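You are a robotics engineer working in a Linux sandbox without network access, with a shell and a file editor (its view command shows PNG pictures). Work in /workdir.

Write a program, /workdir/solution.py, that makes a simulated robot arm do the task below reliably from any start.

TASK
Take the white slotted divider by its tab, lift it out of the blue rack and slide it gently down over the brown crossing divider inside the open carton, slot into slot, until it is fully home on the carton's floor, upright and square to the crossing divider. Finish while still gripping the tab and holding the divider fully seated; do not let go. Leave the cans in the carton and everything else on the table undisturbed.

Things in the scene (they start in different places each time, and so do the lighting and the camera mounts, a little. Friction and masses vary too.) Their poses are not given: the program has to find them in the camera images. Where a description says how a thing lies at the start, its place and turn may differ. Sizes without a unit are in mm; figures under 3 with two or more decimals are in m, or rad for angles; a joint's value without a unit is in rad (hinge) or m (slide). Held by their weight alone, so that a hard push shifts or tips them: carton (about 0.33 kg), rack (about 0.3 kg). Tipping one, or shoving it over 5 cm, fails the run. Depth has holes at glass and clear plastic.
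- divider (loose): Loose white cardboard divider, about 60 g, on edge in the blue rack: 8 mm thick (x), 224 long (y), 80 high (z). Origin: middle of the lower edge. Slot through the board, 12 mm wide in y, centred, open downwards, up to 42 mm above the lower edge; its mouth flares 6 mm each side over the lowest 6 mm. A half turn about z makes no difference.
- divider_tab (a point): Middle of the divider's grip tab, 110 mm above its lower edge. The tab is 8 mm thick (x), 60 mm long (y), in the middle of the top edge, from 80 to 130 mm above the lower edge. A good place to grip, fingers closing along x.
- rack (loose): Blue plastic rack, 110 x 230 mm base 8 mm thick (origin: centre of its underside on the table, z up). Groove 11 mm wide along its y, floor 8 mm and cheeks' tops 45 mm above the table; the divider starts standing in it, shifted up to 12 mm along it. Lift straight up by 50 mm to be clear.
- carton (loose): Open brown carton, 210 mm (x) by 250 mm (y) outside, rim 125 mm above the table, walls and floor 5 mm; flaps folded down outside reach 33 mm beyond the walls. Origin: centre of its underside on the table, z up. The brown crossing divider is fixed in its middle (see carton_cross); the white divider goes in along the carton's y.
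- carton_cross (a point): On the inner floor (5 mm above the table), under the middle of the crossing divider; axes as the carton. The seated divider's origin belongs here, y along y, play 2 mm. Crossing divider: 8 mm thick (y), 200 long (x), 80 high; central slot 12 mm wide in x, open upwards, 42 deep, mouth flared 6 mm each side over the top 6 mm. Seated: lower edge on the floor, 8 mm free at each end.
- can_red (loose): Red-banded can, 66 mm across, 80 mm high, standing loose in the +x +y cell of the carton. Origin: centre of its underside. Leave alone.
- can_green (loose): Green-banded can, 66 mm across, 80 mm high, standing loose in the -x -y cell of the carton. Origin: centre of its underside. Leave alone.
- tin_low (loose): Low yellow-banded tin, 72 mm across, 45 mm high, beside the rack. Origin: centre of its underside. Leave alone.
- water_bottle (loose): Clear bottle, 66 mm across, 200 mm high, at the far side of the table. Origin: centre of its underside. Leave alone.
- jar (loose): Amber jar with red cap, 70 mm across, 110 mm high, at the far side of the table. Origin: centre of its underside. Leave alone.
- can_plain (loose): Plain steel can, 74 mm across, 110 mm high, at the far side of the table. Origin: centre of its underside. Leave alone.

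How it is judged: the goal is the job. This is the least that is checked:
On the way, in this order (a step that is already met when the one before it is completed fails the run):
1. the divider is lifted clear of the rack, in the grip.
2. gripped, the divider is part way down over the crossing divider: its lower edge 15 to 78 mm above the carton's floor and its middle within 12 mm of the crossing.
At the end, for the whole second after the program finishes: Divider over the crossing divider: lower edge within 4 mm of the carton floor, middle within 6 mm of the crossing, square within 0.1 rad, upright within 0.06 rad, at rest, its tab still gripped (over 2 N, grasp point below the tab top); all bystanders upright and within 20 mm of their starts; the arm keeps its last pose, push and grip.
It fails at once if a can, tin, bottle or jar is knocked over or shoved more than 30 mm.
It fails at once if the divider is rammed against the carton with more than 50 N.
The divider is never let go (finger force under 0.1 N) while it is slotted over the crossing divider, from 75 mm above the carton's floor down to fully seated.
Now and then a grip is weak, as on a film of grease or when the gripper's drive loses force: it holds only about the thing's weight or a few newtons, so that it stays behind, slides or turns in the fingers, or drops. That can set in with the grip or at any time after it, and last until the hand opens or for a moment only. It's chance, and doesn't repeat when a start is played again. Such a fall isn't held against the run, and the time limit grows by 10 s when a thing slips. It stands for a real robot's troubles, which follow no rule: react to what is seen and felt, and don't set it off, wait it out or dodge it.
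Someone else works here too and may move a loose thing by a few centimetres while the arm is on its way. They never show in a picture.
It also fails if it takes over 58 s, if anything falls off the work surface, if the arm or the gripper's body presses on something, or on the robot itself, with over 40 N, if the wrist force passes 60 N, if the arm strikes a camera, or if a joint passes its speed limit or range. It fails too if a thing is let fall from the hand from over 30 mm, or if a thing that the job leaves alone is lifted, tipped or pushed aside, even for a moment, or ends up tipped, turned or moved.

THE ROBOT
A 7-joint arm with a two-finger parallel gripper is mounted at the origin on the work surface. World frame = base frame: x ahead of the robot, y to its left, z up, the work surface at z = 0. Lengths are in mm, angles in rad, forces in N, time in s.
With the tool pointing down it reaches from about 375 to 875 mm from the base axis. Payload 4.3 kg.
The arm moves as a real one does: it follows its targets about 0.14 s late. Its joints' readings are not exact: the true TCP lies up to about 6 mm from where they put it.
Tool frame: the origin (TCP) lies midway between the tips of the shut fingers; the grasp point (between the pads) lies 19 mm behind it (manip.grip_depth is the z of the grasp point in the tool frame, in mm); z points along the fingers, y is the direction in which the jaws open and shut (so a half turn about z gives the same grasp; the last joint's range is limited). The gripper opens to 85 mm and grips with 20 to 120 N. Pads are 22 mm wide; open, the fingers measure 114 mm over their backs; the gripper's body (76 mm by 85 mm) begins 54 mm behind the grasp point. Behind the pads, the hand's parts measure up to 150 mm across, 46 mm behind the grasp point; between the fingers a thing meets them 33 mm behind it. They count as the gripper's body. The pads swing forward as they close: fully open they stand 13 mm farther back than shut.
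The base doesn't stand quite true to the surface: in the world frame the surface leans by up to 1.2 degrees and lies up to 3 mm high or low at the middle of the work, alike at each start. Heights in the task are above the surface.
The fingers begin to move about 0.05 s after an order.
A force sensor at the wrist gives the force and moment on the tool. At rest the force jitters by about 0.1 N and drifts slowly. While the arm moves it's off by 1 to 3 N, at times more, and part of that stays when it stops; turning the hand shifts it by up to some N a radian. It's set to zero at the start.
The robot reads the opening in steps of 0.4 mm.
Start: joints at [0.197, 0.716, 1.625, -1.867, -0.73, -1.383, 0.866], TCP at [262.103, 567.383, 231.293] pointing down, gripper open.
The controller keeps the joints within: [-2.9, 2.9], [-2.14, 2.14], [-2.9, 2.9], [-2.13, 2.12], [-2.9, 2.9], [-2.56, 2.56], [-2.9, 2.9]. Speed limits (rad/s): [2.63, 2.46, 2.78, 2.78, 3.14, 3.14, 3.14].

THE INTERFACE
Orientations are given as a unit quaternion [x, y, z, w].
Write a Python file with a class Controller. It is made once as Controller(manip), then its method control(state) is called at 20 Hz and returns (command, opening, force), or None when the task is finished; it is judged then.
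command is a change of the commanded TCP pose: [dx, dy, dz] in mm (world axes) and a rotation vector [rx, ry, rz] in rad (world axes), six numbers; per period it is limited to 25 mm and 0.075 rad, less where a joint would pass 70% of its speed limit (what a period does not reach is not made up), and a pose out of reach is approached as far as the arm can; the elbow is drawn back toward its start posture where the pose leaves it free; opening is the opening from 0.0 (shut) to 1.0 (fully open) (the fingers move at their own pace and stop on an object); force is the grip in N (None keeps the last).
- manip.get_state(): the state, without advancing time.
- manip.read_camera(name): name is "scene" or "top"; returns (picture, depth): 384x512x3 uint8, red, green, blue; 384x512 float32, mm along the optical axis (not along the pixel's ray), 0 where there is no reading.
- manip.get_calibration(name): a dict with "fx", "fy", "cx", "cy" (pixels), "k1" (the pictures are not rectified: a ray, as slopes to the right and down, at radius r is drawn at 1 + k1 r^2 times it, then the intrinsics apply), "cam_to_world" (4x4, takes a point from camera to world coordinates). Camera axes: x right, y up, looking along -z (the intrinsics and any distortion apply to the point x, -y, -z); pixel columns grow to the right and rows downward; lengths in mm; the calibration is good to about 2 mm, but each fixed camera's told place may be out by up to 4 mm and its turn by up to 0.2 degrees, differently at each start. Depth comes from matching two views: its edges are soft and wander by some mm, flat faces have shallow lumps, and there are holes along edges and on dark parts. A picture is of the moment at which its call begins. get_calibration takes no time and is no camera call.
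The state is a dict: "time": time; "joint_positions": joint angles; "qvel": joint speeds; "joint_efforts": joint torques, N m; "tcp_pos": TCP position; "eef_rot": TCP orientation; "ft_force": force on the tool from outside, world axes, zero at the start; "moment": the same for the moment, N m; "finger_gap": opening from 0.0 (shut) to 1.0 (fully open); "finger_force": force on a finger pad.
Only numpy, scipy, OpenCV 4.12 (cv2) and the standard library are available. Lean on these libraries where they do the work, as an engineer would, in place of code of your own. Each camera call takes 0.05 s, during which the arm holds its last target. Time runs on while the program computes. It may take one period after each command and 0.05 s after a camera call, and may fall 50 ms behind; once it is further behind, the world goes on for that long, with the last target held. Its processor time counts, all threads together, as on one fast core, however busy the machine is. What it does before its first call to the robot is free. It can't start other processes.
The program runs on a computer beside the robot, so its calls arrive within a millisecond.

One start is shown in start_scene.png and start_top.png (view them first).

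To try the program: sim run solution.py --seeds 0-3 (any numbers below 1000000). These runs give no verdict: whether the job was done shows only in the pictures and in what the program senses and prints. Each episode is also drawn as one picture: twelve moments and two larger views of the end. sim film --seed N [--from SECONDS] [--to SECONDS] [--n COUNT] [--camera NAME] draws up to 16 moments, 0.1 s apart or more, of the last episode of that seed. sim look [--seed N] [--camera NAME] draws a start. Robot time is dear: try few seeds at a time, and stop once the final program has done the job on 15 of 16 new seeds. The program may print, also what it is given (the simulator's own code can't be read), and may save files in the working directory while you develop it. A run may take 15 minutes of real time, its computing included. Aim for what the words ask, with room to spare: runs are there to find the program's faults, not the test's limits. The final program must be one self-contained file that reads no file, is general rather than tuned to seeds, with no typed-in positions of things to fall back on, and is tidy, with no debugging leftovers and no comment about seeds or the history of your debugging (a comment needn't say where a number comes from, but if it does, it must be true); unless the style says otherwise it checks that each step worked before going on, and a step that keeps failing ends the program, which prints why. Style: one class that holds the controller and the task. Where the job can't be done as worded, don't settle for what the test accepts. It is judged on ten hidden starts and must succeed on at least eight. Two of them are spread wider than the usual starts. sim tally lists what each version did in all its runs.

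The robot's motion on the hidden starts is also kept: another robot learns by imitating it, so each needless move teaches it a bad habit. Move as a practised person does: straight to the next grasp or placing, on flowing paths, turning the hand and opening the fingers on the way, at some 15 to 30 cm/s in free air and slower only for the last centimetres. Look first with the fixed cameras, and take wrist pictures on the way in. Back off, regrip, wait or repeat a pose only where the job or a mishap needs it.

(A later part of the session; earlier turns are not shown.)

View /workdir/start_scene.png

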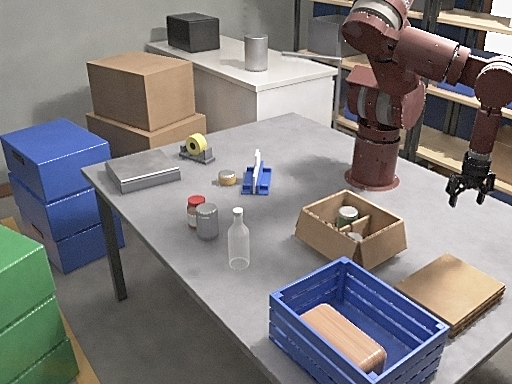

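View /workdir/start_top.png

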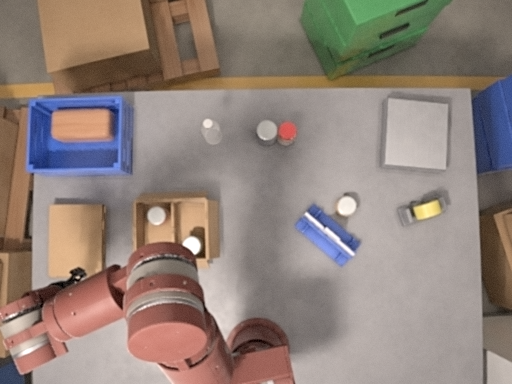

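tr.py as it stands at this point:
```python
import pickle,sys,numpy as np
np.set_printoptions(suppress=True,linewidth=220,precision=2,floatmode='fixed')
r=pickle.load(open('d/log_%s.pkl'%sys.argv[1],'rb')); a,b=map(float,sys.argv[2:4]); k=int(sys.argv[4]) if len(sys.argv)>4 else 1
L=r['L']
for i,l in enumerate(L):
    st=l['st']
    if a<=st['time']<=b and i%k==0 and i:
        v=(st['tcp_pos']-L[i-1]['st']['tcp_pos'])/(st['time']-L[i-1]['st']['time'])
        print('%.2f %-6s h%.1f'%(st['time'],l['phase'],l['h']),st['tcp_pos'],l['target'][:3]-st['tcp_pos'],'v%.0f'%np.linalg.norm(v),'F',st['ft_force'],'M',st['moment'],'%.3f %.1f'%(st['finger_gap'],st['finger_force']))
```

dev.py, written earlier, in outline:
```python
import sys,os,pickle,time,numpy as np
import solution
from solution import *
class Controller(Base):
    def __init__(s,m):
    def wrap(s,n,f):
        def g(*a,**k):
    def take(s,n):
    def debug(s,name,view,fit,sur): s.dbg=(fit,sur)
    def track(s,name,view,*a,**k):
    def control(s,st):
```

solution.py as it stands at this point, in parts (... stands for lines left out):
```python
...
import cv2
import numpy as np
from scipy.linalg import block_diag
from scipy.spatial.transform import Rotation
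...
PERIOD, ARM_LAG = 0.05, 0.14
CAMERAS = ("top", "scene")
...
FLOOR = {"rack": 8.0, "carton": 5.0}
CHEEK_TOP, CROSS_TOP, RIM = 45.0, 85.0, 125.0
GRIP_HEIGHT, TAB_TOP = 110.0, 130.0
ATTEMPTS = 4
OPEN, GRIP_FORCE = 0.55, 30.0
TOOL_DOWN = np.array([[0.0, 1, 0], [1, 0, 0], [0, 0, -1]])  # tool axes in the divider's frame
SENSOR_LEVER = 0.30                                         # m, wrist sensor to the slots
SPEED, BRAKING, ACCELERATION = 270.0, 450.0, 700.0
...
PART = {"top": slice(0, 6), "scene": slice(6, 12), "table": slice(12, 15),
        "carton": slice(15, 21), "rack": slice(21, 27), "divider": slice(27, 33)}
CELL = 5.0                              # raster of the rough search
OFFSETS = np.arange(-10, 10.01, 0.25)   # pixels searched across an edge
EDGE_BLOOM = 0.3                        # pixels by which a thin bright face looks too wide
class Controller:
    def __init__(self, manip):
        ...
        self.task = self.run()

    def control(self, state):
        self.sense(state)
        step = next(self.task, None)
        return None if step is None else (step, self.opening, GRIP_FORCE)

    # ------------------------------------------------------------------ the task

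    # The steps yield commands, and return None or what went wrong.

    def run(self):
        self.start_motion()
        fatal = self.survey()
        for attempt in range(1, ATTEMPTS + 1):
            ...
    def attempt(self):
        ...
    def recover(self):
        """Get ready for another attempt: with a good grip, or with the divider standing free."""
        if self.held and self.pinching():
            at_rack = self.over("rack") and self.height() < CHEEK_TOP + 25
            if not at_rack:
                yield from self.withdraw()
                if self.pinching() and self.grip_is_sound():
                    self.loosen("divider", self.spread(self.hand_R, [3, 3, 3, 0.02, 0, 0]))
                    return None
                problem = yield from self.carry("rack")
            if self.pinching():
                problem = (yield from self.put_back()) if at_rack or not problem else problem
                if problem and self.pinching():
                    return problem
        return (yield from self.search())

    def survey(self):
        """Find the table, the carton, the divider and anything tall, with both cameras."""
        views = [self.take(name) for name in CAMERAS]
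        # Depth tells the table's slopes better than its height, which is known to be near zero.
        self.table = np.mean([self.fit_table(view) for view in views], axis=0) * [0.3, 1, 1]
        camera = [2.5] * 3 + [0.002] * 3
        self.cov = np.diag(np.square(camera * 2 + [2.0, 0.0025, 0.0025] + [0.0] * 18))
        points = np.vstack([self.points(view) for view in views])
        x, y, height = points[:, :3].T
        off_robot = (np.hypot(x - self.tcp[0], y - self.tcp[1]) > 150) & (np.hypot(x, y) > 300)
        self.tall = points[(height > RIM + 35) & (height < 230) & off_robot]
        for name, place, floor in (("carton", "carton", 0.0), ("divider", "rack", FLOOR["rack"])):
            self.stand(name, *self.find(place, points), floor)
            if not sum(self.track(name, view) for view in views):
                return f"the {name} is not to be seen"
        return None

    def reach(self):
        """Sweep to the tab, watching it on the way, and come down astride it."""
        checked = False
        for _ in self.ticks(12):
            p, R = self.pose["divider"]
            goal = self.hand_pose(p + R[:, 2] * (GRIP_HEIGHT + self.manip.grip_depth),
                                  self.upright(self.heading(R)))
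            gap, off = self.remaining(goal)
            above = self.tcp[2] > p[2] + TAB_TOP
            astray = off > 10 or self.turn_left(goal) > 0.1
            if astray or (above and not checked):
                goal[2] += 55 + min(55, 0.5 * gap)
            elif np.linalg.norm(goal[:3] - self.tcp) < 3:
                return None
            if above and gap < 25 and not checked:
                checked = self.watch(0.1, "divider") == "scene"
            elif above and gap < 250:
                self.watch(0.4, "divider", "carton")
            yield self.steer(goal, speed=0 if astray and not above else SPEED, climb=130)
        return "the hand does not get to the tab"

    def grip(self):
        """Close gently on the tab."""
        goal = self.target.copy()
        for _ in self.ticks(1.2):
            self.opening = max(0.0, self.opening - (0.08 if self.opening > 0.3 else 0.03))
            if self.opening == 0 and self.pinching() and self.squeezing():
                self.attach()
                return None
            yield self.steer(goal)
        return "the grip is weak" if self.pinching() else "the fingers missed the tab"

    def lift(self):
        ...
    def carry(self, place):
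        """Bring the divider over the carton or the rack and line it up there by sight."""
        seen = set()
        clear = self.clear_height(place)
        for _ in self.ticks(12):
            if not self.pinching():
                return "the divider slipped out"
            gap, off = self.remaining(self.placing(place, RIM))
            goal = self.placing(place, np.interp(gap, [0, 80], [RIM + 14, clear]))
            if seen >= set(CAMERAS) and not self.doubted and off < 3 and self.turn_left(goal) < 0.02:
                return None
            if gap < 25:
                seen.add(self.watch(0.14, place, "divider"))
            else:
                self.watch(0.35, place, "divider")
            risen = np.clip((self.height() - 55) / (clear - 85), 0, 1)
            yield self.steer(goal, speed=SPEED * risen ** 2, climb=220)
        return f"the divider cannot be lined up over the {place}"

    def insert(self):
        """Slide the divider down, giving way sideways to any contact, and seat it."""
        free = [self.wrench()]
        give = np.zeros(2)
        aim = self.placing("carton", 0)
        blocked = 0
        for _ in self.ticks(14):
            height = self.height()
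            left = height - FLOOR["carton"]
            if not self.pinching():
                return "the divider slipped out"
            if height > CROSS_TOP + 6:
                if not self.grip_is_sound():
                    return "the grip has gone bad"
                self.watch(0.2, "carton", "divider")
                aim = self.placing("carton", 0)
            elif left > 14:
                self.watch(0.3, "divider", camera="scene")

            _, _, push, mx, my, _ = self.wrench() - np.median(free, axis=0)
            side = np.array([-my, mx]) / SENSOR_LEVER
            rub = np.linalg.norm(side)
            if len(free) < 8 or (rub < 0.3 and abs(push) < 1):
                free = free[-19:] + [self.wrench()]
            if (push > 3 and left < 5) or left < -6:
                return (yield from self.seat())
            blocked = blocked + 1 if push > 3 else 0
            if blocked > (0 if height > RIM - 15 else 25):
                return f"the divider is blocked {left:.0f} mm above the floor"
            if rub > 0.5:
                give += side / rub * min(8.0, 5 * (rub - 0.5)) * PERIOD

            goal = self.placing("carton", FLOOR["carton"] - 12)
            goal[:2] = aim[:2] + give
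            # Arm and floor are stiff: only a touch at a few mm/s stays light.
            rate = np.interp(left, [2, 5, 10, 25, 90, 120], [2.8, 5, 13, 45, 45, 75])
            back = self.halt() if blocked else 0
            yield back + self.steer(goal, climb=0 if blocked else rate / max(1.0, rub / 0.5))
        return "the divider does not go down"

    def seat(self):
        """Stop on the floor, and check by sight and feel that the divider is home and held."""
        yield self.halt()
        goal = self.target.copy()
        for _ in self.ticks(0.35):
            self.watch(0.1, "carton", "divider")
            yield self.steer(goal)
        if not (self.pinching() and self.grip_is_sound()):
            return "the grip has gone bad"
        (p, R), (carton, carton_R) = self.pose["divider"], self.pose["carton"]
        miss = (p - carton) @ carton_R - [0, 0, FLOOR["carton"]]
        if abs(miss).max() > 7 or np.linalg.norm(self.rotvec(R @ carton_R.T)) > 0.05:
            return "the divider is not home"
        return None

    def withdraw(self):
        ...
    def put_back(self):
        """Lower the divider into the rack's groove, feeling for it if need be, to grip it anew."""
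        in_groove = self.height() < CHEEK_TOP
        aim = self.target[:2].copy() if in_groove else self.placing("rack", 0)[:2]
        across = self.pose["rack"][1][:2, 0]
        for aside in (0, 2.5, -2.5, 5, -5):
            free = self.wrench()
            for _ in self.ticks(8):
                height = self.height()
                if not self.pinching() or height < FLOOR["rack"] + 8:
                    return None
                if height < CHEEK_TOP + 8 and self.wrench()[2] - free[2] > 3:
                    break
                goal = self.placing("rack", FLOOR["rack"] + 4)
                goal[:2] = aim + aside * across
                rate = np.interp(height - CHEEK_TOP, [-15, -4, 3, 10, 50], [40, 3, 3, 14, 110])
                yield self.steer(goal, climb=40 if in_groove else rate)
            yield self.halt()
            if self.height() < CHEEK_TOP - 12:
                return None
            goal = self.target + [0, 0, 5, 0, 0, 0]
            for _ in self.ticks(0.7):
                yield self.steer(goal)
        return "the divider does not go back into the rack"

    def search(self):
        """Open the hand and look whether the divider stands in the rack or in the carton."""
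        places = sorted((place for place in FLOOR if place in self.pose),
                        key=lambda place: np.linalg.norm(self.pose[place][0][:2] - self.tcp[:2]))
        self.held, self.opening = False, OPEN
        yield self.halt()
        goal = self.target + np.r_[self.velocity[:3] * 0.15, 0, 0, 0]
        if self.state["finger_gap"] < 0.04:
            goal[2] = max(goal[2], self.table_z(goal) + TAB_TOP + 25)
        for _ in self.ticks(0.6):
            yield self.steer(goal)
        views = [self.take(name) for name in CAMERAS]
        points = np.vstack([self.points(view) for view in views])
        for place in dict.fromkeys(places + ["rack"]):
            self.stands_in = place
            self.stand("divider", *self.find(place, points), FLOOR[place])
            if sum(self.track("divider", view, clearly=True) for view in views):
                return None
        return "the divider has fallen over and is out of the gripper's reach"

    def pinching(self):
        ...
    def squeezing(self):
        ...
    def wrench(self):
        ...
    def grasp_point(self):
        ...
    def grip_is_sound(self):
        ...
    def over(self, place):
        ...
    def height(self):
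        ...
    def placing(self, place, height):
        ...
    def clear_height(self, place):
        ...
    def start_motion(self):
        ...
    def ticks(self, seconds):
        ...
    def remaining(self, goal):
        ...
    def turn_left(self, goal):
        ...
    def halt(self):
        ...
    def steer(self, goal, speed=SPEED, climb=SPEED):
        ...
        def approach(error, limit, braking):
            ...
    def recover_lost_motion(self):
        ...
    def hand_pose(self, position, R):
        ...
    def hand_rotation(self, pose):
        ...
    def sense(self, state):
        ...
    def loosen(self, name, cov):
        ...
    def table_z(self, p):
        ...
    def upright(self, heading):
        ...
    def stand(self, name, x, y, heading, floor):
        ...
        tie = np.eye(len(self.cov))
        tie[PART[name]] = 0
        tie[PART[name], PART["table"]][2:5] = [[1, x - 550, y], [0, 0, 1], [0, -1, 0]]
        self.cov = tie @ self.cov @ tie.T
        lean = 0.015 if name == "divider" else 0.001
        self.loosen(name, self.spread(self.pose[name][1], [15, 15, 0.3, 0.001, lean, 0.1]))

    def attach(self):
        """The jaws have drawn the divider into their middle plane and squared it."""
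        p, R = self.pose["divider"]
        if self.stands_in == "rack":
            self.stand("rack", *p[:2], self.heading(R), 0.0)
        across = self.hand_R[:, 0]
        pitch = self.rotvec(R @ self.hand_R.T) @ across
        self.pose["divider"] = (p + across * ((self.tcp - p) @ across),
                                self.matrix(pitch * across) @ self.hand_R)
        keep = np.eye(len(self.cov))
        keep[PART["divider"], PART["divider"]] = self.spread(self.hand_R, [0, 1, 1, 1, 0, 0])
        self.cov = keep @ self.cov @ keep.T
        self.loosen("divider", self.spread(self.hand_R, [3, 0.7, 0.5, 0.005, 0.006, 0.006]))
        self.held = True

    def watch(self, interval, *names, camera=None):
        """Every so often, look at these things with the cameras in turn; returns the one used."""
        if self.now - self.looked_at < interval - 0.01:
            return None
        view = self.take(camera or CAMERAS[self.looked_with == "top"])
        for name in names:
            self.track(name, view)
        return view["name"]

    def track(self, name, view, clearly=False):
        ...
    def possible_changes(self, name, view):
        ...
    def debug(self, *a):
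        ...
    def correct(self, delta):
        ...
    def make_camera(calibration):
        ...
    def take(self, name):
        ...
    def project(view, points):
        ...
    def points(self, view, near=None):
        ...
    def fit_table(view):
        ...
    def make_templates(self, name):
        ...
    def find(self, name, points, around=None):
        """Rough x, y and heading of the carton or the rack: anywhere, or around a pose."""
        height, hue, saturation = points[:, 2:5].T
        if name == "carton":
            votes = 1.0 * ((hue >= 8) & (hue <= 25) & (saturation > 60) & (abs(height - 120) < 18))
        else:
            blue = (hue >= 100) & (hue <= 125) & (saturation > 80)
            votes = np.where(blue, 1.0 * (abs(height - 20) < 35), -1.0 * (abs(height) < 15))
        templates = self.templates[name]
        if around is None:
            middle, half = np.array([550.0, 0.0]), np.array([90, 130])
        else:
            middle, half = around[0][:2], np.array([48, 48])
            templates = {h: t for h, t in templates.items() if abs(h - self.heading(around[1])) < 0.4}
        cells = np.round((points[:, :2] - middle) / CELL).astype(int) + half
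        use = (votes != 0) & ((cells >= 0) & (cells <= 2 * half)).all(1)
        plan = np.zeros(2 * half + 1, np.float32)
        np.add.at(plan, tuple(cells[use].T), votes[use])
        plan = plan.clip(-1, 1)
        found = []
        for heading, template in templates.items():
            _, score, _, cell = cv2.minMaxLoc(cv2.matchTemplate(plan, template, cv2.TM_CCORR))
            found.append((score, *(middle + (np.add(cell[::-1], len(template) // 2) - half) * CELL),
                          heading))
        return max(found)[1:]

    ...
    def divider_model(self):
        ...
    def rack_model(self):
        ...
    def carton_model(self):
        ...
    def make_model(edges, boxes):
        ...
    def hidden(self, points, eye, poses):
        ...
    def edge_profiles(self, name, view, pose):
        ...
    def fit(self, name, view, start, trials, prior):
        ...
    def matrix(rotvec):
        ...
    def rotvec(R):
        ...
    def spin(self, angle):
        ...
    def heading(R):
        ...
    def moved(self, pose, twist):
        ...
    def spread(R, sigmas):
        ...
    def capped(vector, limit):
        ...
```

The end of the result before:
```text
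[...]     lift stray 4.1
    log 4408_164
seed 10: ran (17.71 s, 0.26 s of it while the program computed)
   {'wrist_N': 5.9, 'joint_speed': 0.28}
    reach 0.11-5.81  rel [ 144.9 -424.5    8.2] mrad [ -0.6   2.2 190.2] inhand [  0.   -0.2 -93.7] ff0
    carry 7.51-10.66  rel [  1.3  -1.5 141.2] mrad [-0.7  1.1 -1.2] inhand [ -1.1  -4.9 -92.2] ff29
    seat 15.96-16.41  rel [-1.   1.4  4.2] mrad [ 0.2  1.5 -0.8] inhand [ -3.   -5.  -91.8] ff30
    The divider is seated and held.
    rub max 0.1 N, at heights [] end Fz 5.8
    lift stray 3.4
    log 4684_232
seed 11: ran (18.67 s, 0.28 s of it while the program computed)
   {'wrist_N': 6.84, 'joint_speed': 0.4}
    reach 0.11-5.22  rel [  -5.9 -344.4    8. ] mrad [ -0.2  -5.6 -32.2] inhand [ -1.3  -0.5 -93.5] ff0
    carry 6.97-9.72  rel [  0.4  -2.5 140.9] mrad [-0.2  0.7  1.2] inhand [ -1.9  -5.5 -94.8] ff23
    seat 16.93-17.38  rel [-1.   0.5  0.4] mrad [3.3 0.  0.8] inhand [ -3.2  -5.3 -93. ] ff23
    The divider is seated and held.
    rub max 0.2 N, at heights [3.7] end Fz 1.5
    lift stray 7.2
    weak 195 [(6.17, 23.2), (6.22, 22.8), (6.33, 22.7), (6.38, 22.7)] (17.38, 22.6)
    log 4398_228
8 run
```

```bash
cd /workdir; python3 tr.py 4398_228 13.8 17.5 2 | cut -c1-44,70-;python3 tr.py 4398_228 5.5 6.5 1 | cut -c1-44,70-; python3 tr.py 4416_27 14.2 15 1;  python3 tr.py 4334_281 16 17 1; python3 tr.py 4408_164 10.8 13 1
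```

```text
13.82 insert h7.7 [523.30 172.59 104.02] [-0.17  0.11 -0.37] M [-0.01 -0.01 -0.01] 0.088 22.7
13.93 insert h7.3 [523.28 172.63 103.62] [-0.02 -0.01 -0.49] M [-0.01 -0.00  0.01] 0.088 22.7
14.03 insert h7.0 [523.28 172.56 103.29] [-0.01  0.03 -0.25] M [-0.01 -0.00  0.00] 0.088 22.7
14.12 insert h6.7 [523.32 172.60 102.98] [-0.02 -0.05 -0.44] M [-0.01 -0.01  0.00] 0.088 22.7
14.22 insert h6.4 [523.28 172.63 102.69] [-0.06  0.03 -0.32] M [-0.00 -0.00  0.00] 0.088 22.7
14.32 insert h6.1 [523.26 172.62 102.40] [-0.01 -0.02 -0.37] M [ 0.00  0.00 -0.01] 0.088 22.7
14.43 insert h5.8 [523.26 172.61 102.12] [-0.12  0.03 -0.36] M [-0.01 -0.01  0.01] 0.088 22.7
14.53 insert h5.6 [523.26 172.61 101.83] [-0.05 -0.16 -0.12] M [ 0.01 -0.01 -0.01] 0.088 22.7
14.62 insert h5.3 [523.25 172.58 101.54] [-0.11 -0.03 -0.20] M [ 0.00 -0.00  0.00] 0.088 22.7
14.72 insert h5.0 [523.27 172.58 101.26] [-0.00  0.08 -0.11] M [-0.00 -0.00 -0.00] 0.088 22.7
14.82 insert h4.7 [523.26 172.59 101.00] [-0.03  0.11 -0.14] M [-0.01 -0.00 -0.01] 0.088 22.7
14.93 insert h4.4 [523.26 172.61 100.71] [-010 0.05 0.10] M [-0.01 -0.00 -0.00] 0.088 22.7
15.03 insert h4.2 [523.24 172.58 100.44] [-0.14 -0.38  0.47] M [-0.05  0.02  0.00] 0.088 22.7
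15.12 insert h3.9 [523.30 172.55 100.18] [-0.19 -0.52  0.74] M [-0.07  0.03 -0.00] 0.088 22.7
15.22 insert h3.6 [523.25 172.46  99.89] [-0.49 -1.11  1.32] M [-0.19  0.06  0.01] 0.088 22.8
15.32 insert h3.3 [523.23 172.42  99.62] [-0.33 -0.51  2.08] M [-0.09  0.07  0.01] 0.088 23.0
15.43 insert h3.1 [523.28 172.62  99.40] [-0.21 -0.28  2.26] M [-0.07  0.06 -0.00] 0.088 23.0
15.53 insert h2.9 [523.30 172.64  99.18] [-0.30  0.21  2.22] M [ 0.01  0.06 -0.01] 0.088 23.0
15.62 insert h2.6 [523.28 172.59  98.89] [-010 0.32 2.42] M [ 0.04  0.03 -0.01] 0.088 23.0
15.72 insert h2.4 [523.29 172.54  98.63] [-029 0.14 2.46] M [ 0.05  0.00 -0.00] 0.088 23.0
15.82 insert h2.0 [523.23 172.53  98.29] [-012 0.07 2.45] M [ 0.03 -0.00 -0.00] 0.088 23.0
15.93 insert h1.7 [523.23 172.45  98.01] [-0.22 -0.20  2.40] M [ 0.02 -0.02  0.00] 0.088 23.0
16.02 insert h1.5 [523.26 172.47  97.75] [-0.39 -0.01  2.36] M [-0.00 -0.01 -0.00] 0.088 23.0
16.12 insert h1.2 [523.24 172.45  97.46] [-0.32 -0.10  2.09] M [-0.01 -0.02 -0.00] 0.088 22.7
16.23 insert h0.9 [523.21 172.44  97.17] [-0.26 -0.20  2.09] M [-0.01 -0.03  0.00] 0.088 22.7
16.32 insert h0.6 [523.21 172.47  96.90] [-0.31 -0.16  2.30] M [-0.01 -0.02 -0.01] 0.088 22.7
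16.43 insert h0.3 [523.20 172.46  96.61] [-0.12 -0.04  2.24] M [-0.01 -0.03  0.00] 0.088 22.7
16.52 insert h0.1 [523.22 172.47  96.34] [-0.22 -0.20  2.32] M [-0.02 -0.04  0.00] 0.088 22.7
16.62 insert h-0.2 [523.20 172.43  96.04] [-0.20 -0.08  2.06] M [-0.02 -0.04 -0.01] 0.088 22.7
16.73 insert h-0.5 [523.23 172.43  95.80] [-0.06 -0.09  2.23] M [-0.03 -0.03 -0.00] 0.088 22.7
16.82 insert h-0.8 [523.21 172.49  95.50] [-0.05 -0.14  2.06] M [-0.01 -0.02 -0.01] 0.088 22.7
16.93 seat   h-1.1 [523.21 172.43  95.21] [-0.03 -0.02  2.26] M [-0.02 -0.04 -0.01] 0.088 22.7
17.07 seat   h-0.1 [523.20 172.42  95.03] [-.29 0.12 1.67] M [ 0.04 -0.08 -0.01] 0.088 22.6
17.27 seat   h0.6 [523.21 172.44  95.03] [-026 0.20 1.56] M [ 0.03 -0.07 -0.01] 0.088 22.6
5.53 grip   h8.0 [ 401.98 -155.45  100.70] [ 0.00 -0.19  0.17] M [-0.00 -0.01  0.00] 0.200 0.0
5.58 grip   h8.0 [ 402.00 -155.47  100.67] [-0.03 -0.23  0.31] M [-0.01 -0.01 -0.00] 0.172 0.0
5.62 grip   h8.0 [ 401.96 -155.44  100.63] [-0.10 -0.16  0.20] M [ 0.00 -0.01 -0.01] 0.139 0.0
5.67 grip   h8.0 [ 401.95 -155.46  100.60] [ 0.18 -0.18 -0.03] M [-0.02 -0.05 -0.00] 0.112 0.1
5.72 grip   h8.0 [ 401.99 -155.46  100.58] [-3.57  1.19  6.09] M [ 0.35  0.78 -0.01] 0.088 29.7
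5.78 lift   h8.0 [ 401.98 -155.47  100.59] [-1.57  1.25  6.55] M [ 0.34  0.46 -0.01] 0.088 29.7
5.83 lift   h8.0 [ 402.00 -155.46  100.58] [-1.34  1.51  6.75] M [ 0.38  0.43 -0.02] 0.088 29.8
5.88 lift   h8.0 [ 401.98 -155.45  100.58] [-1.30  1.42  6.79] M [ 0.35  0.44 -0.00] 0.088 29.8
5.92 lift   h8.0 [ 402.01 -155.48  100.60] [ 0.17 -0.09 -0.38] M [ 0.00 -0.01 -0.00] 0.088 29.2
5.97 lift   h8.4 [ 402.04 -155.45  100.95] [ 0.38 -0.23 -0.71] M [-0.02 -0.04  0.01] 0.088 29.2
6.03 lift   h9.3 [ 401.08 -155.14  101.87] [[ 0.22 -0.46 -0.94] M [-0.02 -0.03  0.00] 0.088 29.2
6.08 lift   h10.9 [ 399.65 -154.73  103.45]  [ 0.09 -0.14 -0.82] M [-0.05 -0.16 -0.00] 0.088 29.2
6.12 lift   h12.9 [ 398.55 -154.49  105.50]  [ 0.63 -0.55 -0.51] M [-0.06 -0.16  0.00] 0.088 25.7
6.17 lift   h15.0 [ 397.81 -154.34  107.64]  [ 0.35 -0.28 -1.02] M [-0.07 -0.20 -0.01] 0.088 23.2
6.22 lift   h17.1 [ 397.18 -154.25  109.74]  [ 1.01 -0.51 -1.10] M [-0.09 -0.24 -0.01] 0.088 22.8
6.33 lift   h20.5 [ 395.25 -153.81  113.16]  [ 0.76 -0.68 -0.97] M [-0.07 -0.17  0.00] 0.088 22.7
6.38 lift   h21.9 [ 394.97 -153.83  114.54]  [-0.45 -0.46 -0.90] M [-0.05 -0.11 -0.01] 0.088 22.7
6.42 lift   h23.5 [ 395.63 -154.01  116.17]  [-0.20  0.09 -1.26] M [ 0.00  0.00 -0.00] 0.088 22.7
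6.47 lift   h25.6 [ 396.95 -154.38  118.39]  [-0.91  0.32 -1.28] M [ 0.00 -0.00  0.00] 0.088 22.7
14.20 insert h5.2 [ 530.59 -226.90   95.20] [-0.24 -0.15 -0.98] v3 F [ 0.01 -0.17 -0.50] M [-0.02 -0.01  0.01] 0.088 29.3
14.25 insert h5.1 [ 530.62 -226.90   95.09] [-0.26 -0.15 -1.00] v2 F [ 0.16 -0.30 -0.51] M [-0.02 -0.00  0.01] 0.088 29.3
14.30 insert h4.9 [ 530.63 -226.88   94.95] [-0.27 -0.17 -1.00] v3 F [ 0.06 -0.21 -0.48] M [-0.02  0.01  0.01] 0.088 29.3
14.35 insert h4.8 [ 530.63 -226.89   94.81] [-0.28 -0.16 -1.00] v3 F [-0.00 -0.31 -0.26] M [-0.02 -0.01  0.00] 0.088 29.3
14.40 insert h4.7 [ 530.64 -226.93   94.69] [-0.28 -0.12 -1.02] v3 F [-0.01 -1.33  1.88] M [-0.10  0.01  0.01] 0.088 29.6
14.45 seat   h4.6 [ 530.64 -227.04   94.59] [-0.28 -0.01 -0.10] v3 F [-0.39 -2.36  3.88] M [-0.20  0.03  0.01] 0.088 29.9
14.50 seat   h4.5 [ 530.63 -227.10   94.48] [-0.28  0.05  0.01] v2 F [-0.50 -3.01  6.03] M [-0.21  0.05  0.02] 0.088 30.2
14.60 seat   h4.4 [ 530.73 -227.21   94.57] [-0.37  0.16 -0.09] v2 F [-0.26  0.64  1.17] M [0.40 0.03 0.03] 0.088 29.5
14.70 seat   h4.7 [ 530.80 -227.34   94.80] [-0.44  0.29 -0.32] v3 F [-0.10  0.20  0.13] M [ 0.15 -0.01  0.02] 0.088 29.4
14.80 seat   h4.7 [ 530.84 -227.38   94.91] [-0.48  0.33 -0.42] v1 F [-0.12 -0.05  0.01] M [ 0.11 -0.00  0.01] 0.088 29.3
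14.90 seat   h4.7 [ 530.81 -227.40   94.89] [-0.45  0.36 -0.41] v0 F [-0.09 -0.03 -0.09] M [ 0.10 -0.00  0.01] 0.088 29.3
16.02 insert h4.7 [508.47 147.24  98.50] [-1.55 -0.72 -1.49] v3 F [-0.03 -0.21 -0.61] M [-0.00 -0.01 -0.01] 0.088 29.4
16.07 insert h4.5 [508.47 147.26  98.36] [-1.55 -0.74 -1.49] v3 F [-0.01 -0.20 -0.45] M [-0.00 -0.01 -0.00] 0.088 29.4
16.12 insert h4.4 [508.50 147.27  98.25] [-1.58 -0.75 -1.52] v2 F [ 0.09 -0.04 -0.71] M [-0.01 -0.01 -0.00] 0.088 29.4
16.18 insert h4.3 [508.49 147.27  98.11] [-1.56 -0.75 -1.51] v3 F [-0.12 -0.07 -0.45] M [-0.02 -0.00  0.00] 0.088 29.4
16.23 seat   h4.1 [508.50 147.29  97.97] [-1.58 -0.78 -0.10] v3 F [-0.31  0.41 10.38] M [ 0.02  0.09 -0.00] 0.088 30.9
16.27 seat   h4.0 [508.57 147.31  97.93] [-1.65 -0.80 -0.05] v2 F [-0.92  0.13 21.60] M [ 0.04  0.30 -0.01] 0.088 32.6
16.38 seat   h4.4 [508.54 147.28  97.92] [-1.62 -0.76 -0.04] v0 F [-0.89 -0.23 22.72] M [-0.01  0.28 -0.02] 0.088 32.7
16.48 seat   h4.5 [508.57 147.27  97.93] [-1.65 -0.76 -0.06] v0 F [-0.95 -0.31 22.82] M [-0.00  0.29 -0.01] 0.088 32.7
16.57 seat   h4.8 [508.58 147.29  97.94] [-1.65 -0.77 -0.07] v0 F [-0.84 -0.35 22.78] M [-0.01  0.28 -0.01] 0.088 32.7
16.68 seat   h4.8 [508.55 147.28  97.93] [-1.63 -0.77 -0.06] v0 F [-0.93 -0.36 22.86] M [-0.01  0.28 -0.02] 0.088 32.7
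10.82 insert h67.1 [ 441.60 -286.16  159.40] [-1.37  0.72 -8.11] v39 F [-0.13  0.31 -0.96] M [-0.01  0.02 -0.00] 0.088 29.2
10.88 insert h65.4 [ 441.52 -286.08  157.67] [-1.29  0.63 -8.63] v35 F [ 0.14 -0.09 -0.52] M [-0.00  0.03 -0.00] 0.088 29.2
10.93 insert h63.7 [ 441.93 -285.92  155.91] [-1.69  0.48 -9.12] v36 F [ 0.33 -0.02 -0.68] M [-0.02 -0.00 -0.00] 0.088 29.2
10.97 insert h61.7 [ 442.30 -285.90  154.00] [-2.07  0.46 -9.45] v39 F [-0.01  0.29 -0.16] M [-0.00 -0.02 -0.00] 0.088 29.2
11.07 insert h57.6 [ 441.98 -286.25  149.88] [-1.74  0.80 -7.59] v41 F [-0.86  0.56 -0.90] M [-0.01 -0.01 -0.01] 0.088 29.2
11.12 insert h55.8 [ 441.50 -286.26  148.07] [-1.26  0.82 -8.03] v37 F [-0.52  0.11 -0.48] M [-0.02  0.01 -0.01] 0.088 29.2
11.18 insert h54.2 [ 441.52 -286.09  146.42] [-1.29  0.64 -8.63] v33 F [-0.25  0.28 -0.35] M [-0.01  0.01 -0.00] 0.088 29.2
11.22 insert h52.5 [ 442.03 -285.89  144.72] [-1.79  0.45 -9.18] v36 F [ 0.19 -0.08 -1.12] M [-0.07  0.01  0.00] 0.088 29.2
11.28 insert h50.4 [ 442.42 -285.85  142.80] [-2.19  0.41 -9.51] v39 F [ 0.25  0.40 -0.64] M [-0.05 -0.01 -0.00] 0.088 29.2
11.38 insert h46.2 [ 442.11 -286.19  138.60] [-1.87  0.75 -7.56] v42 F [ 0.23 -0.50 -1.11] M [-0.02 -0.00 -0.01] 0.088 29.2
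11.43 insert h44.4 [ 441.57 -286.27  136.79] [-1.34  0.83 -8.00] v38 F [-0.25 -0.25 -1.09] M [-0.01  0.02 -0.00] 0.088 29.2
11.47 insert h42.7 [ 441.49 -286.18  135.10] [-1.25  0.73 -8.55] v34 F [-0.34 -0.29 -0.44] M [-0.00  0.01  0.00] 0.088 29.2
11.53 insert h41.0 [ 441.90 -286.04  133.38] [-1.66  0.59 -9.08] v35 F [-0.29 -0.51 -0.22] M [-0.04 -0.00 -0.02] 0.088 29.2
11.57 insert h39.3 [ 442.30 -286.01  131.49] [-2.08  0.56 -0.10] v39 F [-1.07 -0.50  2.91] M [-0.04  0.22 -0.00] 0.088 29.7
11.68 insert h35.1 [ 441.86 -286.28  127.37] [-1.65  0.84  2.27] v42 F [-0.87 -0.07 -1.59] M [-0.04  0.07 -0.01] 0.088 29.2
11.72 insert h34.1 [ 440.94 -286.34  126.36] [-0.74  0.90  1.03] v27 F [-0.66  0.12 -2.01] M [-0.01  0.04 -0.01] 0.088 29.2
11.78 insert h34.2 [ 440.68 -286.17  126.43] [-0.49  0.72 -1.29] v6 F [-0.57 -0.41 -1.21] M [-0.08  0.03 -0.01] 0.088 29.2
11.82 insert h34.4 [ 440.79 -285.27  126.70] [-0.61 -0.31 -2.05] v19 F [-0.43 -3.28 -2.54] M [-0.97  0.04 -0.02] 0.088 29.1
11.88 insert h34.3 [ 440.52 -284.47  126.59] [-0.28 -1.30 -2.57] v17 F [ 0.96 -1.44 -0.34] M [-0.46 -0.30 -0.00] 0.088 29.3
11.97 insert h33.5 [ 438.81 -284.96  125.78] [ 1.48 -0.94 -3.56] v20 F [ 0.17 -0.47 -0.51] M [-0.16 -0.12  0.01] 0.088 29.3
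12.03 insert h33.2 [ 438.36 -285.51  125.42] [ 1.95 -0.47 -5.46] v16 F [-0.05 -0.20 -0.66] M [-0.01  0.02 -0.01] 0.088 29.3
12.07 insert h32.7 [ 438.37 -285.65  124.96] [ 1.97 -0.39 -7.24] v10 F [-0.36  0.08 -0.81] M [-0.01  0.02  0.00] 0.088 29.2
12.12 insert h31.8 [ 438.73 -285.32  124.02] [ 1.62 -0.75 -8.56] v21 F [-0.31  0.40 -0.86] M [-0.01 -0.00  0.00] 0.088 29.3
12.18 insert h30.3 [ 439.29 -284.87  122.43] [ 1.07 -1.24 -8.61] v35 F [-0.03 -0.56 -0.42] M [-0.22 -0.02 -0.00] 0.088 29.3
12.28 insert h25.8 [ 439.49 -285.19  117.91] [ 0.88 -0.95 -5.89] v45 F [ 0.35 -0.04 -0.90] M [-0.01 -0.01 -0.00] 0.088 29.3
12.32 insert h23.6 [ 438.95 -285.31  115.72] [ 1.42 -0.84 -5.27] v45 F [-0.07  0.32 -0.98] M [-0.01  0.01 -0.02] 0.088 29.3
12.38 insert h21.7 [ 438.59 -285.19  113.85] [ 1.78 -1.01 -4.25] v38 F [-0.04  0.07 -0.33] M [-0.25 -0.04 -0.00] 0.088 29.4
12.43 insert h20.1 [ 438.78 -285.04  112.27] [ 1.61 -1.29 -2.99] v32 F [-0.29 -1.73  0.31] M [-0.56 -0.04 -0.00] 0.088 29.4
12.47 insert h18.8 [ 439.16 -285.02  110.94] [ 1.25 -1.47 -2.05] v28 F [-0.30 -0.78 -0.16] M [-0.42 -0.03 -0.00] 0.088 29.4
12.53 insert h17.8 [ 439.34 -285.11  109.93] [ 1.08 -1.49 -1.94] v20 F [-0.06 -0.56 -0.87] M [-0.17 -0.04 -0.01] 0.088 29.3
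12.57 insert h17.1 [ 439.33 -285.19  109.21] [ 1.11 -1.48 -2.10] v14 F [ 0.12  0.21 -0.88] M [-0.03 -0.00  0.00] 0.088 29.3
12.62 insert h16.6 [ 439.30 -285.29  108.76] [ 1.14 -1.43 -2.46] v9 F [-0.03  0.60 -1.06] M [ 0.00  0.00 -0.01] 0.088 29.3
12.68 insert h16.2 [ 439.62 -285.42  108.36] [ 0.82 -1.33 -2.85] v10 F [-0.16  0.36 -0.78] M [-0.00  0.00 -0.01] 0.088 29.3
12.72 insert h15.7 [ 439.91 -285.64  107.85] [ 0.54 -1.13 -3.06] v13 F [-0.23  0.02 -0.88] M [-0.01  0.00 -0.00] 0.088 29.3
12.78 insert h15.1 [ 440.02 -285.93  107.20] [ 0.43 -0.86 -3.08] v14 F [ 0.08 -0.21 -1.05] M [-0.01 -0.01 -0.02] 0.088 29.3
12.82 insert h14.3 [ 439.97 -286.16  106.43] [ 0.47 -0.64 -2.89] v16 F [-0.09  0.22 -0.99] M [-0.00 -0.00 -0.00] 0.088 29.3
12.88 insert h13.4 [ 439.70 -286.33  105.53] [ 0.75 -0.47 -2.53] v19 F [-0.06  0.12 -0.61] M [-0.01  0.00 -0.00] 0.088 29.3
12.93 insert h12.6 [ 439.48 -286.42  104.68] [ 0.96 -0.38 -2.13] v18 F [-0.00 -0.02 -0.72] M [-0.01  0.00  0.00] 0.088 29.3
12.97 insert h11.8 [ 439.40 -286.39  103.93] [ 1.05 -0.41 -1.77] v15 F [-0.20  0.24 -0.69] M [-0.01  0.01 -0.00] 0.088 29.3
```

```bash
cd /workdir; python3 - <<'E'
s=open('solution.py').read()
def sub(a,b,new):
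    global s
    i=s.index(a); j=s.index(b,i); s=s[:i]+new+s[j:]
def rep(a,b):
    global s
    assert s.count(a)==1,a; s=s.replace(a,b)
rep('''    # ------------------------------------------------------------------ the task

    # The steps''','''    # ------------------------------------------------------------------ the task
    # The steps''')
sub('''        if self.held and self.pinching():
            at_rack''','''    def survey''','''        if self.held and self.pinching():
            problem = None
            if not self.over("rack"):
                yield from self.withdraw()
                if self.pinching() and self.grip_is_sound():
                    self.loosen("divider", self.spread(self.hand_R, [3, 3, 3, 0.02, 0, 0]))
                    return None
                problem = yield from self.carry("rack")
            problem = problem or (yield from self.put_back())
            if problem and self.pinching():
                return problem
        return (yield from self.search())

''')
rep('''                return f"the {name} is not to be seen"
        return None
''','''                return f"the {name} is not to be seen"
        self.note_rack()
        return None
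''')
sub('''        checked = False
''','''        for _ in self.ticks(12)''','''        checked, looks = False, 0
''')
sub('''            if above and gap < 25 and not checked:''','''            yield self.steer(goal, speed=0''','''            if above and gap < 25:
                seen = self.watch(0.2 if checked else 0.14, "divider")
                looks += bool(seen)
                # If neither camera gets a view past the arm, the last sighting has to do.
                checked = checked or seen >= {"scene", "divider"} or looks > 5
            elif above and gap < 250:
                self.watch(0.4, "divider", "carton")
''')
rep('''        goal = self.target.copy()
        for _ in self.ticks(1.2):''','''        goal = self.target.copy()
        if self.stands_in == "rack":
            self.note_rack()
        for _ in self.ticks(1.2):''')
rep('''        if self.stands_in == "rack":
            self.stand("rack", *p[:2], self.heading(R), 0.0)
''','')
rep('''    def attach(self):''','''    def note_rack(self):
        """The rack is under the divider that stands in it."""
        p, R = self.pose["divider"]
        self.stand("rack", *p[:2], self.heading(R), 0.0)

    def attach(self):''')
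rep('''            if seen >= set(CAMERAS) and not self.doubted and off < 3 and self.turn_left(goal) < 0.02:
''','''            sure = seen - self.doubted >= {*CAMERAS, place, "divider"}
            if sure and off < 3 and self.turn_left(goal) < 0.02:
''')
rep('seen.add(self.watch(0.14, place, "divider"))','seen |= self.watch(0.14, place, "divider")')
sub('''        """Every so often''','''    def track''','''        """Every so often, look with the cameras in turn; returns the camera and what it found."""
        if self.now - self.looked_at < interval - 0.01:
            return set()
        view = self.take(camera or CAMERAS[self.looked_with == "top"])
        return {view["name"], *(name for name in names if self.track(name, view))}

''')
rep('''                aim = self.placing("carton", 0)
            elif''','''                aim = self.placing("carton", 0)
                if self.remaining(aim)[0] > 8:
                    return "the divider is out of line with the carton"
            elif''')
sub('''            if len(free) < 8''','''            if rub > 0.5''','''            if len(free) < 8 or (left > 6 and rub < 0.3 and abs(push) < 1):
                free = free[-19:] + [self.wrench()]
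            if (push > 1.5 and left < 3) or (push > 5 and left < 6) or left < -6:
                return (yield from self.seat(self.wrench()[2] - push))
            blocked = blocked + 1 if push > (3 if height > RIM - 15 else 6) else 0
            if blocked > (0 if height > RIM - 15 else 25):
                return f"the divider is blocked {left:.0f} mm above the floor"
''')
rep("[2, 5, 10, 25, 90, 120], [2.8, 5, 13, 45, 45, 75]","[2, 5, 10, 22, 88, 115], [2.5, 5, 13, 40, 40, 80]")
sub('''    def seat(self''','''        if not (self.pinching() and''','''    def seat(self, free):
        """Rest on the floor with a light push; check by sight and feel that all is home and held."""
        yield self.halt()
        goal = self.target.copy()
        for _ in self.ticks(0.6):
            if self.wrench()[2] - free < 3:
                goal[2] -= 0.08
            yield self.steer(goal)
        for camera in CAMERAS:
            self.watch(0, "carton", "divider", camera=camera)
''')
sub('''        in_groove =''','''            yield self.halt()
            if self.height() < CHEEK''','''        aim, was_out = self.target[:2].copy(), False
        for aside in (0, 2.5, -2.5, 5, -5):
            free = self.wrench()
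            for _ in self.ticks(7):
                height = self.height()
                if not self.pinching() or height < FLOOR["rack"] + 10:
                    return None
                if height < CHEEK_TOP + 6 and self.wrench()[2] - free[2] > 4:
                    break
                goal = self.placing("rack", FLOOR["rack"] + 4)
                was_out = was_out or height > CHEEK_TOP
                if height > CHEEK_TOP + 3:
                    self.watch(0.2, "rack", "divider")
                    aim, free = goal[:2].copy(), self.wrench()
                goal[:2] = aim + aside * self.pose["rack"][1][:2, 0]
                rate = np.interp(height - CHEEK_TOP, [-12, -3, 3, 10, 60], [40, 3, 3, 12, 110])
                yield self.steer(goal, climb=rate if was_out else 40)
''')
sub('''        places = sorted(''','''        self.held, self.opening''','''        places = sorted(FLOOR, key=lambda place: np.linalg.norm(self.pose[place][0] - self.tcp))
''')
sub('''        points = np.vstack([self.points(view) for view in views])
        for place in dict''','''            if sum(self.track("divider"''','''        for place in places:
            p, R = self.pose[place]
            self.stands_in = place
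            self.stand("divider", *p[:2], self.heading(R), FLOOR[place])
''')
rep("the divider has fallen over and is out of the gripper's reach","the divider stands neither in the rack nor in the carton, so its tab cannot be taken")
rep("np.array([48, 48])","np.array([52, 52])")
open('solution.py','w').write(s)
E
cat > inj.py <<'E'
import sys; sys.path.insert(0,'/workdir')
import dev, numpy as np
MODE=open('/workdir/mode').read().split()
class Controller(dev.Controller):
    done=set(); t0=None; fake=False
    def once(s,k):
        if k in MODE and k not in s.done: s.done=s.done|{k}; print('INJECT',k,'%.2f'%s.now); return True
    def shift(s,n,d,a):
        p,R=s.pose[n]; s.pose[n]=(p+np.r_[d,0],s.spin(a)@R)
    def sense(s,st):
        if s.fake: st=dict(st,finger_gap=.088,finger_force=s.fake)
        super().sense(st)
    def inject(s,st,c):
        if c is None: return c
        gap=lambda n: np.linalg.norm(s.pose[n][0][:2]-s.tcp[:2])
        if s.phase=='reach' and gap('divider')<90 and s.once('move_rack'): s.shift('divider',[22,-35],.15); s.shift('rack',[22,-35],.15)
        if s.phase=='carry' and gap('carton')<70 and s.once('move_carton'): s.shift('carton',[-35,25],-.15)
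        if s.phase=='lift' and s.once('behind'): s.t0=s.now; s.until=9; s.fake=25
        if s.phase=='carry' and gap('carton')<200 and s.once('slide'): s.t0=s.now; s.until=float(MODE[MODE.index('slide')+1])
        if s.phase=='carry' and gap('carton')<200 and s.once('weak'): s.fake=1.2
        if s.phase=='insert' and s.height()<65 and s.once('drop'): s.t0=s.now; s.until=.4
        if s.phase=='carry' and gap('carton')<230 and s.once('dropcarry'): s.t0=s.now; s.until=.4
        if c[1]>.3: s.fake=False; s.t0=None
        if s.t0 is not None:
            if s.until==9 and s.tcp[2]>140: s.fake=False; s.t0=None
            elif s.now-s.t0<s.until: return c[0],.105,c[2]
        return c
E
f(){ echo "$1" > mode; sim run inj.py --seeds $2 | grep -v "printed" | sed 's/peaks.*limit)://'; }
f "move_rack move_carton" 12-13; f "behind drop" 14; f weak 15; f "slide 0.07" 16
```

```text
seed 12: ran (17.5 s, 0.3 s of it while the program computed)
   {'wrist_N': 15.54, 'joint_speed': 0.27}
    INJECT move_rack 2.25
      surprise 2.55 divider scene True 1435 sup 25.4 share 0.89 [ -21.7   35.3    0.1   -0.4    0.2 -148.6]
    reach 0.10-4.50  rel [-124.   392.8    8.1] mrad [-0.2 -1.7  8.4] inhand [ -1.4  -1.6 -93.6] ff0
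    INJECT move_carton 8.30
      surprise 8.35 carton scene True 1825 sup 58.1 share 0.71 [ 36.  -23.4   1.1  -0.2   0.2 148.4]
    carry 6.35-9.35  rel [  0.2   2.6 140.7] mrad [0.8 0.3 1.4] inhand [ -2.6   0.2 -94. ] ff29
    seat 15.45-16.15  rel [-0.6 -0.6  3.4] mrad [0.9 0.3 0.1] inhand [ -3.7   0.8 -94.7] ff30
    The divider is seated and held.
    rub max 1.6 N, at heights [37.5 29.4 25.8] end Fz 2.7
    lift stray 7.8
    log 4523_82
seed 13: ran (17.67 s, 0.27 s of it while the program computed)
   {'wrist_N': 44.73, 'joint_speed': 0.47}
    INJECT move_rack 1.92
      surprise 2.22 divider scene True 1416 sup 19.0 share 0.73 [ -21.5   35.5    0.1   -0.4   -0.  -149.9]
    reach 0.10-4.02  rel [-75.  461.8   8.3] mrad [  -1.1    1.8 -120.4] inhand [ -0.3  -0.6 -94.1] ff0
    INJECT move_carton 8.07
      surprise 8.32 carton scene True 1856 sup 53.9 share 0.67 [ 35.8 -24.2   0.6  -4.5  -0.1 153. ]
    carry 5.77-9.52  rel [ -0.2   1.6 140.9] mrad [-0.9  1.4  0.2] inhand [ -2.3   0.1 -93.2] ff29
    seat 15.62-16.32  rel [-1.9 -0.9  3.9] mrad [ 1.   0.9 -1.7] inhand [ -3.9  -0.1 -93.2] ff36
    The divider is seated and held.
    rub max 2.6 N, at heights [36.8 27.9] end Fz 44.1
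    lift stray 4.1
    log 4661_182
seed 12 drawn, picture: /workdir/pics/film_36_12.png
seed 13 drawn, picture: /workdir/pics/film_36_13.png
2 run
seed 14: stopped at 14.02 s: the force at the wrist passed 60 N (14.02 s, 0.28 s of it while the program computed)
   {'wrist_N': 63.05, 'joint_speed': 0.33}
    reach 0.12-4.33  rel [214.7 315.9   7.9] mrad [ -0.1   5.1 116.5] inhand [ -0.5  -0.5 -93.9] ff0
    INJECT behind 4.88
      surprise 5.33 divider scene False 10 sup 16.1 share 0.61 [ 5.   3.4 -3.4 -0.8  2.4 -0.2]
      surprise 5.58 divider scene True 73 sup 17.2 share 0.63 [  0.8   0.5 -17.   -2.7   1.3  -1.3]
    lift 4.88-5.67 the divider slips in the fingers rel [215.4 317.3  15.8] mrad [  1.8   2.6 117. ] inhand [   0.7    0.6 -109.2] ff25
    Attempt 1: the divider slips in the fingers.
    put_back 5.67-5.67  rel [215.4 317.3  15.8] mrad [  1.8   2.6 117. ] inhand [   0.7    0.6 -109.2] ff25
    search 5.67-6.38  rel [211.9 316.    8. ] mrad [ -0.2   3.8 127.6] inhand [  -2.1    2.  -122.1] ff0
    reach 6.38-7.08  rel [211.9 316.    8. ] mrad [ -0.2   3.8 127.6] inhand [ -0.2  -1.3 -93.6] ff0
    carry 8.78-11.57  rel [  2.2   0.  142.9] mrad [ 0.2  0.4 -5.3] inhand [ -1.7  -1.1 -92.6] ff29
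    INJECT drop 13.47
    insert 11.57-13.97 the divider slipped out rel [ 1.2  0.5 45.7] mrad [-0.5 -3.1 -0.5] inhand [ -3.6   0.4 -93.1] ff1
    Attempt 2: the divider slipped out.
seed 14 drawn, picture: /workdir/pics/film_37_14.png
1 run
seed 15: stopped at 29.83 s: the program stopped with an error, or used up its computing time (29.83 s, 0.28 s of it while the program computed)
   {'wrist_N': 4.31, 'joint_speed': 0.28}
    Traceback (most recent call last):
      File "/workdir/dev.py", line 42, in control
        pickle.dump(dict(L=s.L,F=s.F,T=s.T,cal=s.cal),open('/workdir/d/log_%s.pkl'%tag,'wb'))
        ~~~~~~~~~~~^^^^^^^^^^^^^^^^^^^^^^^^^^^^^^^^^^^^^^^^^^^^^^^^^^^^^^^^^^^^^^^^^^^^^^^^^^
    OSError: [Errno 27] File too large
    reach 0.10-5.43  rel [ 182.7 -275.     7.9] mrad [ -1.6  10.1 292.9] inhand [ -1.1  -0.4 -94. ] ff0
    INJECT weak 8.28
    carry 7.18-9.73  rel [  0.9  -1.6 141.1] mrad [ 1.   2.1 -2.3] inhand [ -1.   -5.1 -90.2] ff1
    insert 9.73-9.73 the grip has gone bad rel [  0.9  -1.6 141.1] mrad [ 1.   2.1 -2.3] inhand [ -1.   -5.1 -90.2] ff1
    Attempt 1: the grip has gone bad.
    withdraw 9.73-9.73  rel [  0.9  -1.6 141.1] mrad [ 1.   2.1 -2.3] inhand [ -1.   -5.1 -90.2] ff1
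    carry 9.73-12.23  rel [ 179.2 -282.8  140.7] mrad [ -1.8   4.1 299.3] inhand [ -3.7  -3.  -91.6] ff1
    put_back 12.23-18.38  rel [ 180.4 -284.5   17.4] mrad [  1.2   0.9 298.3] inhand [ -4.5  -3.4 -91.9] ff1
    search 18.38-19.08  rel [ 179.9 -283.     7.8] mrad [  0.9  -4.  295.7] inhand [  -5.1   -3.2 -101.3] ff0
    reach 19.08-19.63  rel [ 179.9 -283.     7.8] mrad [  0.9  -4.  295.7] inhand [ -0.2   0.9 -93.3] ff0
    carry 21.38-23.93  rel [  1.7  -1.8 141.3] mrad [ 1.2  1.  -1.5] inhand [ -0.2  -4.3 -90.8] ff30
    seat 29.08-29.78  rel [0.  3.4 5.6] mrad [3.  1.  0.7] inhand [ -2.6  -3.1 -90.7] ff30
    The divider is seated and held.
    rub max 0.1 N, at heights [] end Fz 4.5
    lift stray 9.3
    log 4381_104
seed 15 drawn, picture: /workdir/pics/film_38_15.png
1 run
seed 16: stopped at 30.53 s: the program stopped with an error, or used up its computing time (30.53 s, 0.28 s of it while the program computed)
   {'wrist_N': 35.17, 'joint_speed': 0.64}
    Traceback (most recent call last):
      File "/workdir/dev.py", line 42, in control
        pickle.dump(dict(L=s.L,F=s.F,T=s.T,cal=s.cal),open('/workdir/d/log_%s.pkl'%tag,'wb'))
        ~~~~~~~~~~~^^^^^^^^^^^^^^^^^^^^^^^^^^^^^^^^^^^^^^^^^^^^^^^^^^^^^^^^^^^^^^^^^^^^^^^^^^
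    OSError: [Errno 27] File too large
    reach 0.10-5.08  rel [-213.8  475.     7.9] mrad [ -4.5  14.4 621.1] inhand [ -0.5   0.2 -93.5] ff0
    INJECT slide 8.83
    carry 6.88-11.73  rel [  0.5  -2.5 141.1] mrad [-1.7 -1.5  1.1] inhand [ -1.9   1.  -90.7] ff31
    insert 11.73-12.03 the divider is blocked 129 mm above the floor rel [ -2.7  -1.8 133.8] mrad [-3.1  4.5  0. ] inhand [ -1.8   1.1 -90.7] ff32
    Attempt 1: the divider is blocked 129 mm above the floor.
    withdraw 12.03-12.03  rel [ -2.7  -1.8 133.8] mrad [-3.1  4.5  0. ] inhand [ -1.8   1.1 -90.7] ff32
      surprise 12.18 carton top True 51 sup 20.7 share 0.45 [ 0.7  8.5  1.1 -0.9 -0.3  8.2]
    carry 12.03-24.03 the divider cannot be lined up over the carton rel [  0.1  -0.  139. ] mrad [-0.   0.2  0.1] inhand [ -1.6   2.  -89.2] ff31
    Attempt 2: the divider cannot be lined up over the carton.
    withdraw 24.03-24.23  rel [ -1.   -0.8 140.1] mrad [-1.9  2.1  1.2] inhand [ -1.6   2.  -89.2] ff31
    carry 24.23-25.28  rel [  1.4  -1.3 139.4] mrad [7.2 2.5 3.5] inhand [  4.1  -1.7 -85.3] ff31
    insert 25.28-25.53 the divider is blocked 132 mm above the floor rel [  1.4  -0.4 137.2] mrad [-1.2 -2.4  0.7] inhand [  4.1  -1.7 -85.3] ff32
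    Attempt 3: the divider is blocked 132 mm above the floor.
    withdraw 25.53-25.53  rel [  1.4  -0.4 137.2] mrad [-1.2 -2.4  0.7] inhand [  4.1  -1.7 -85.3] ff32
      surprise 25.68 carton top False 23 sup 28.5 share 0.50 [ 0.5  4.8 -0.2 -2.7 -0.2 -1.5]
      surprise 25.83 carton scene True 23 sup 58.1 share 0.69 [-1.5  3.6 -2.  -3.3  0.3 -3.2]
      surprise 29.13 divider scene True 39 sup 11.5 share 0.38 [  -2.8  -10.6    1.8 -160.5   17.3   -2.9]
    carry 25.53-30.18  rel [  0.1  -1.7 139.2] mrad [-18.9   0.2   0.8] inhand [  2.7 -13.7 -83.4] ff31
    insert 30.18-30.53 the divider is blocked 128 mm above the floor rel [  2.2   1.3 133.3] mrad [ 2.3 -3.9 -1.1] inhand [  2.7 -13.7 -83.4] ff36
    Attempt 4: the divider is blocked 128 mm above the floor.
    Stopped: the divider is blocked 128 mm above the floor.
    rub max 7.1 N, at heights [133.3] end Fz 46.3
    lift stray 12.4
    weak 2 [(8.93, 0.0), (8.98, 0.0)] (8.98, 0.0)
    log 4441_373
seed 16 drawn, picture: /workdir/pics/film_39_16.png
1 run
```

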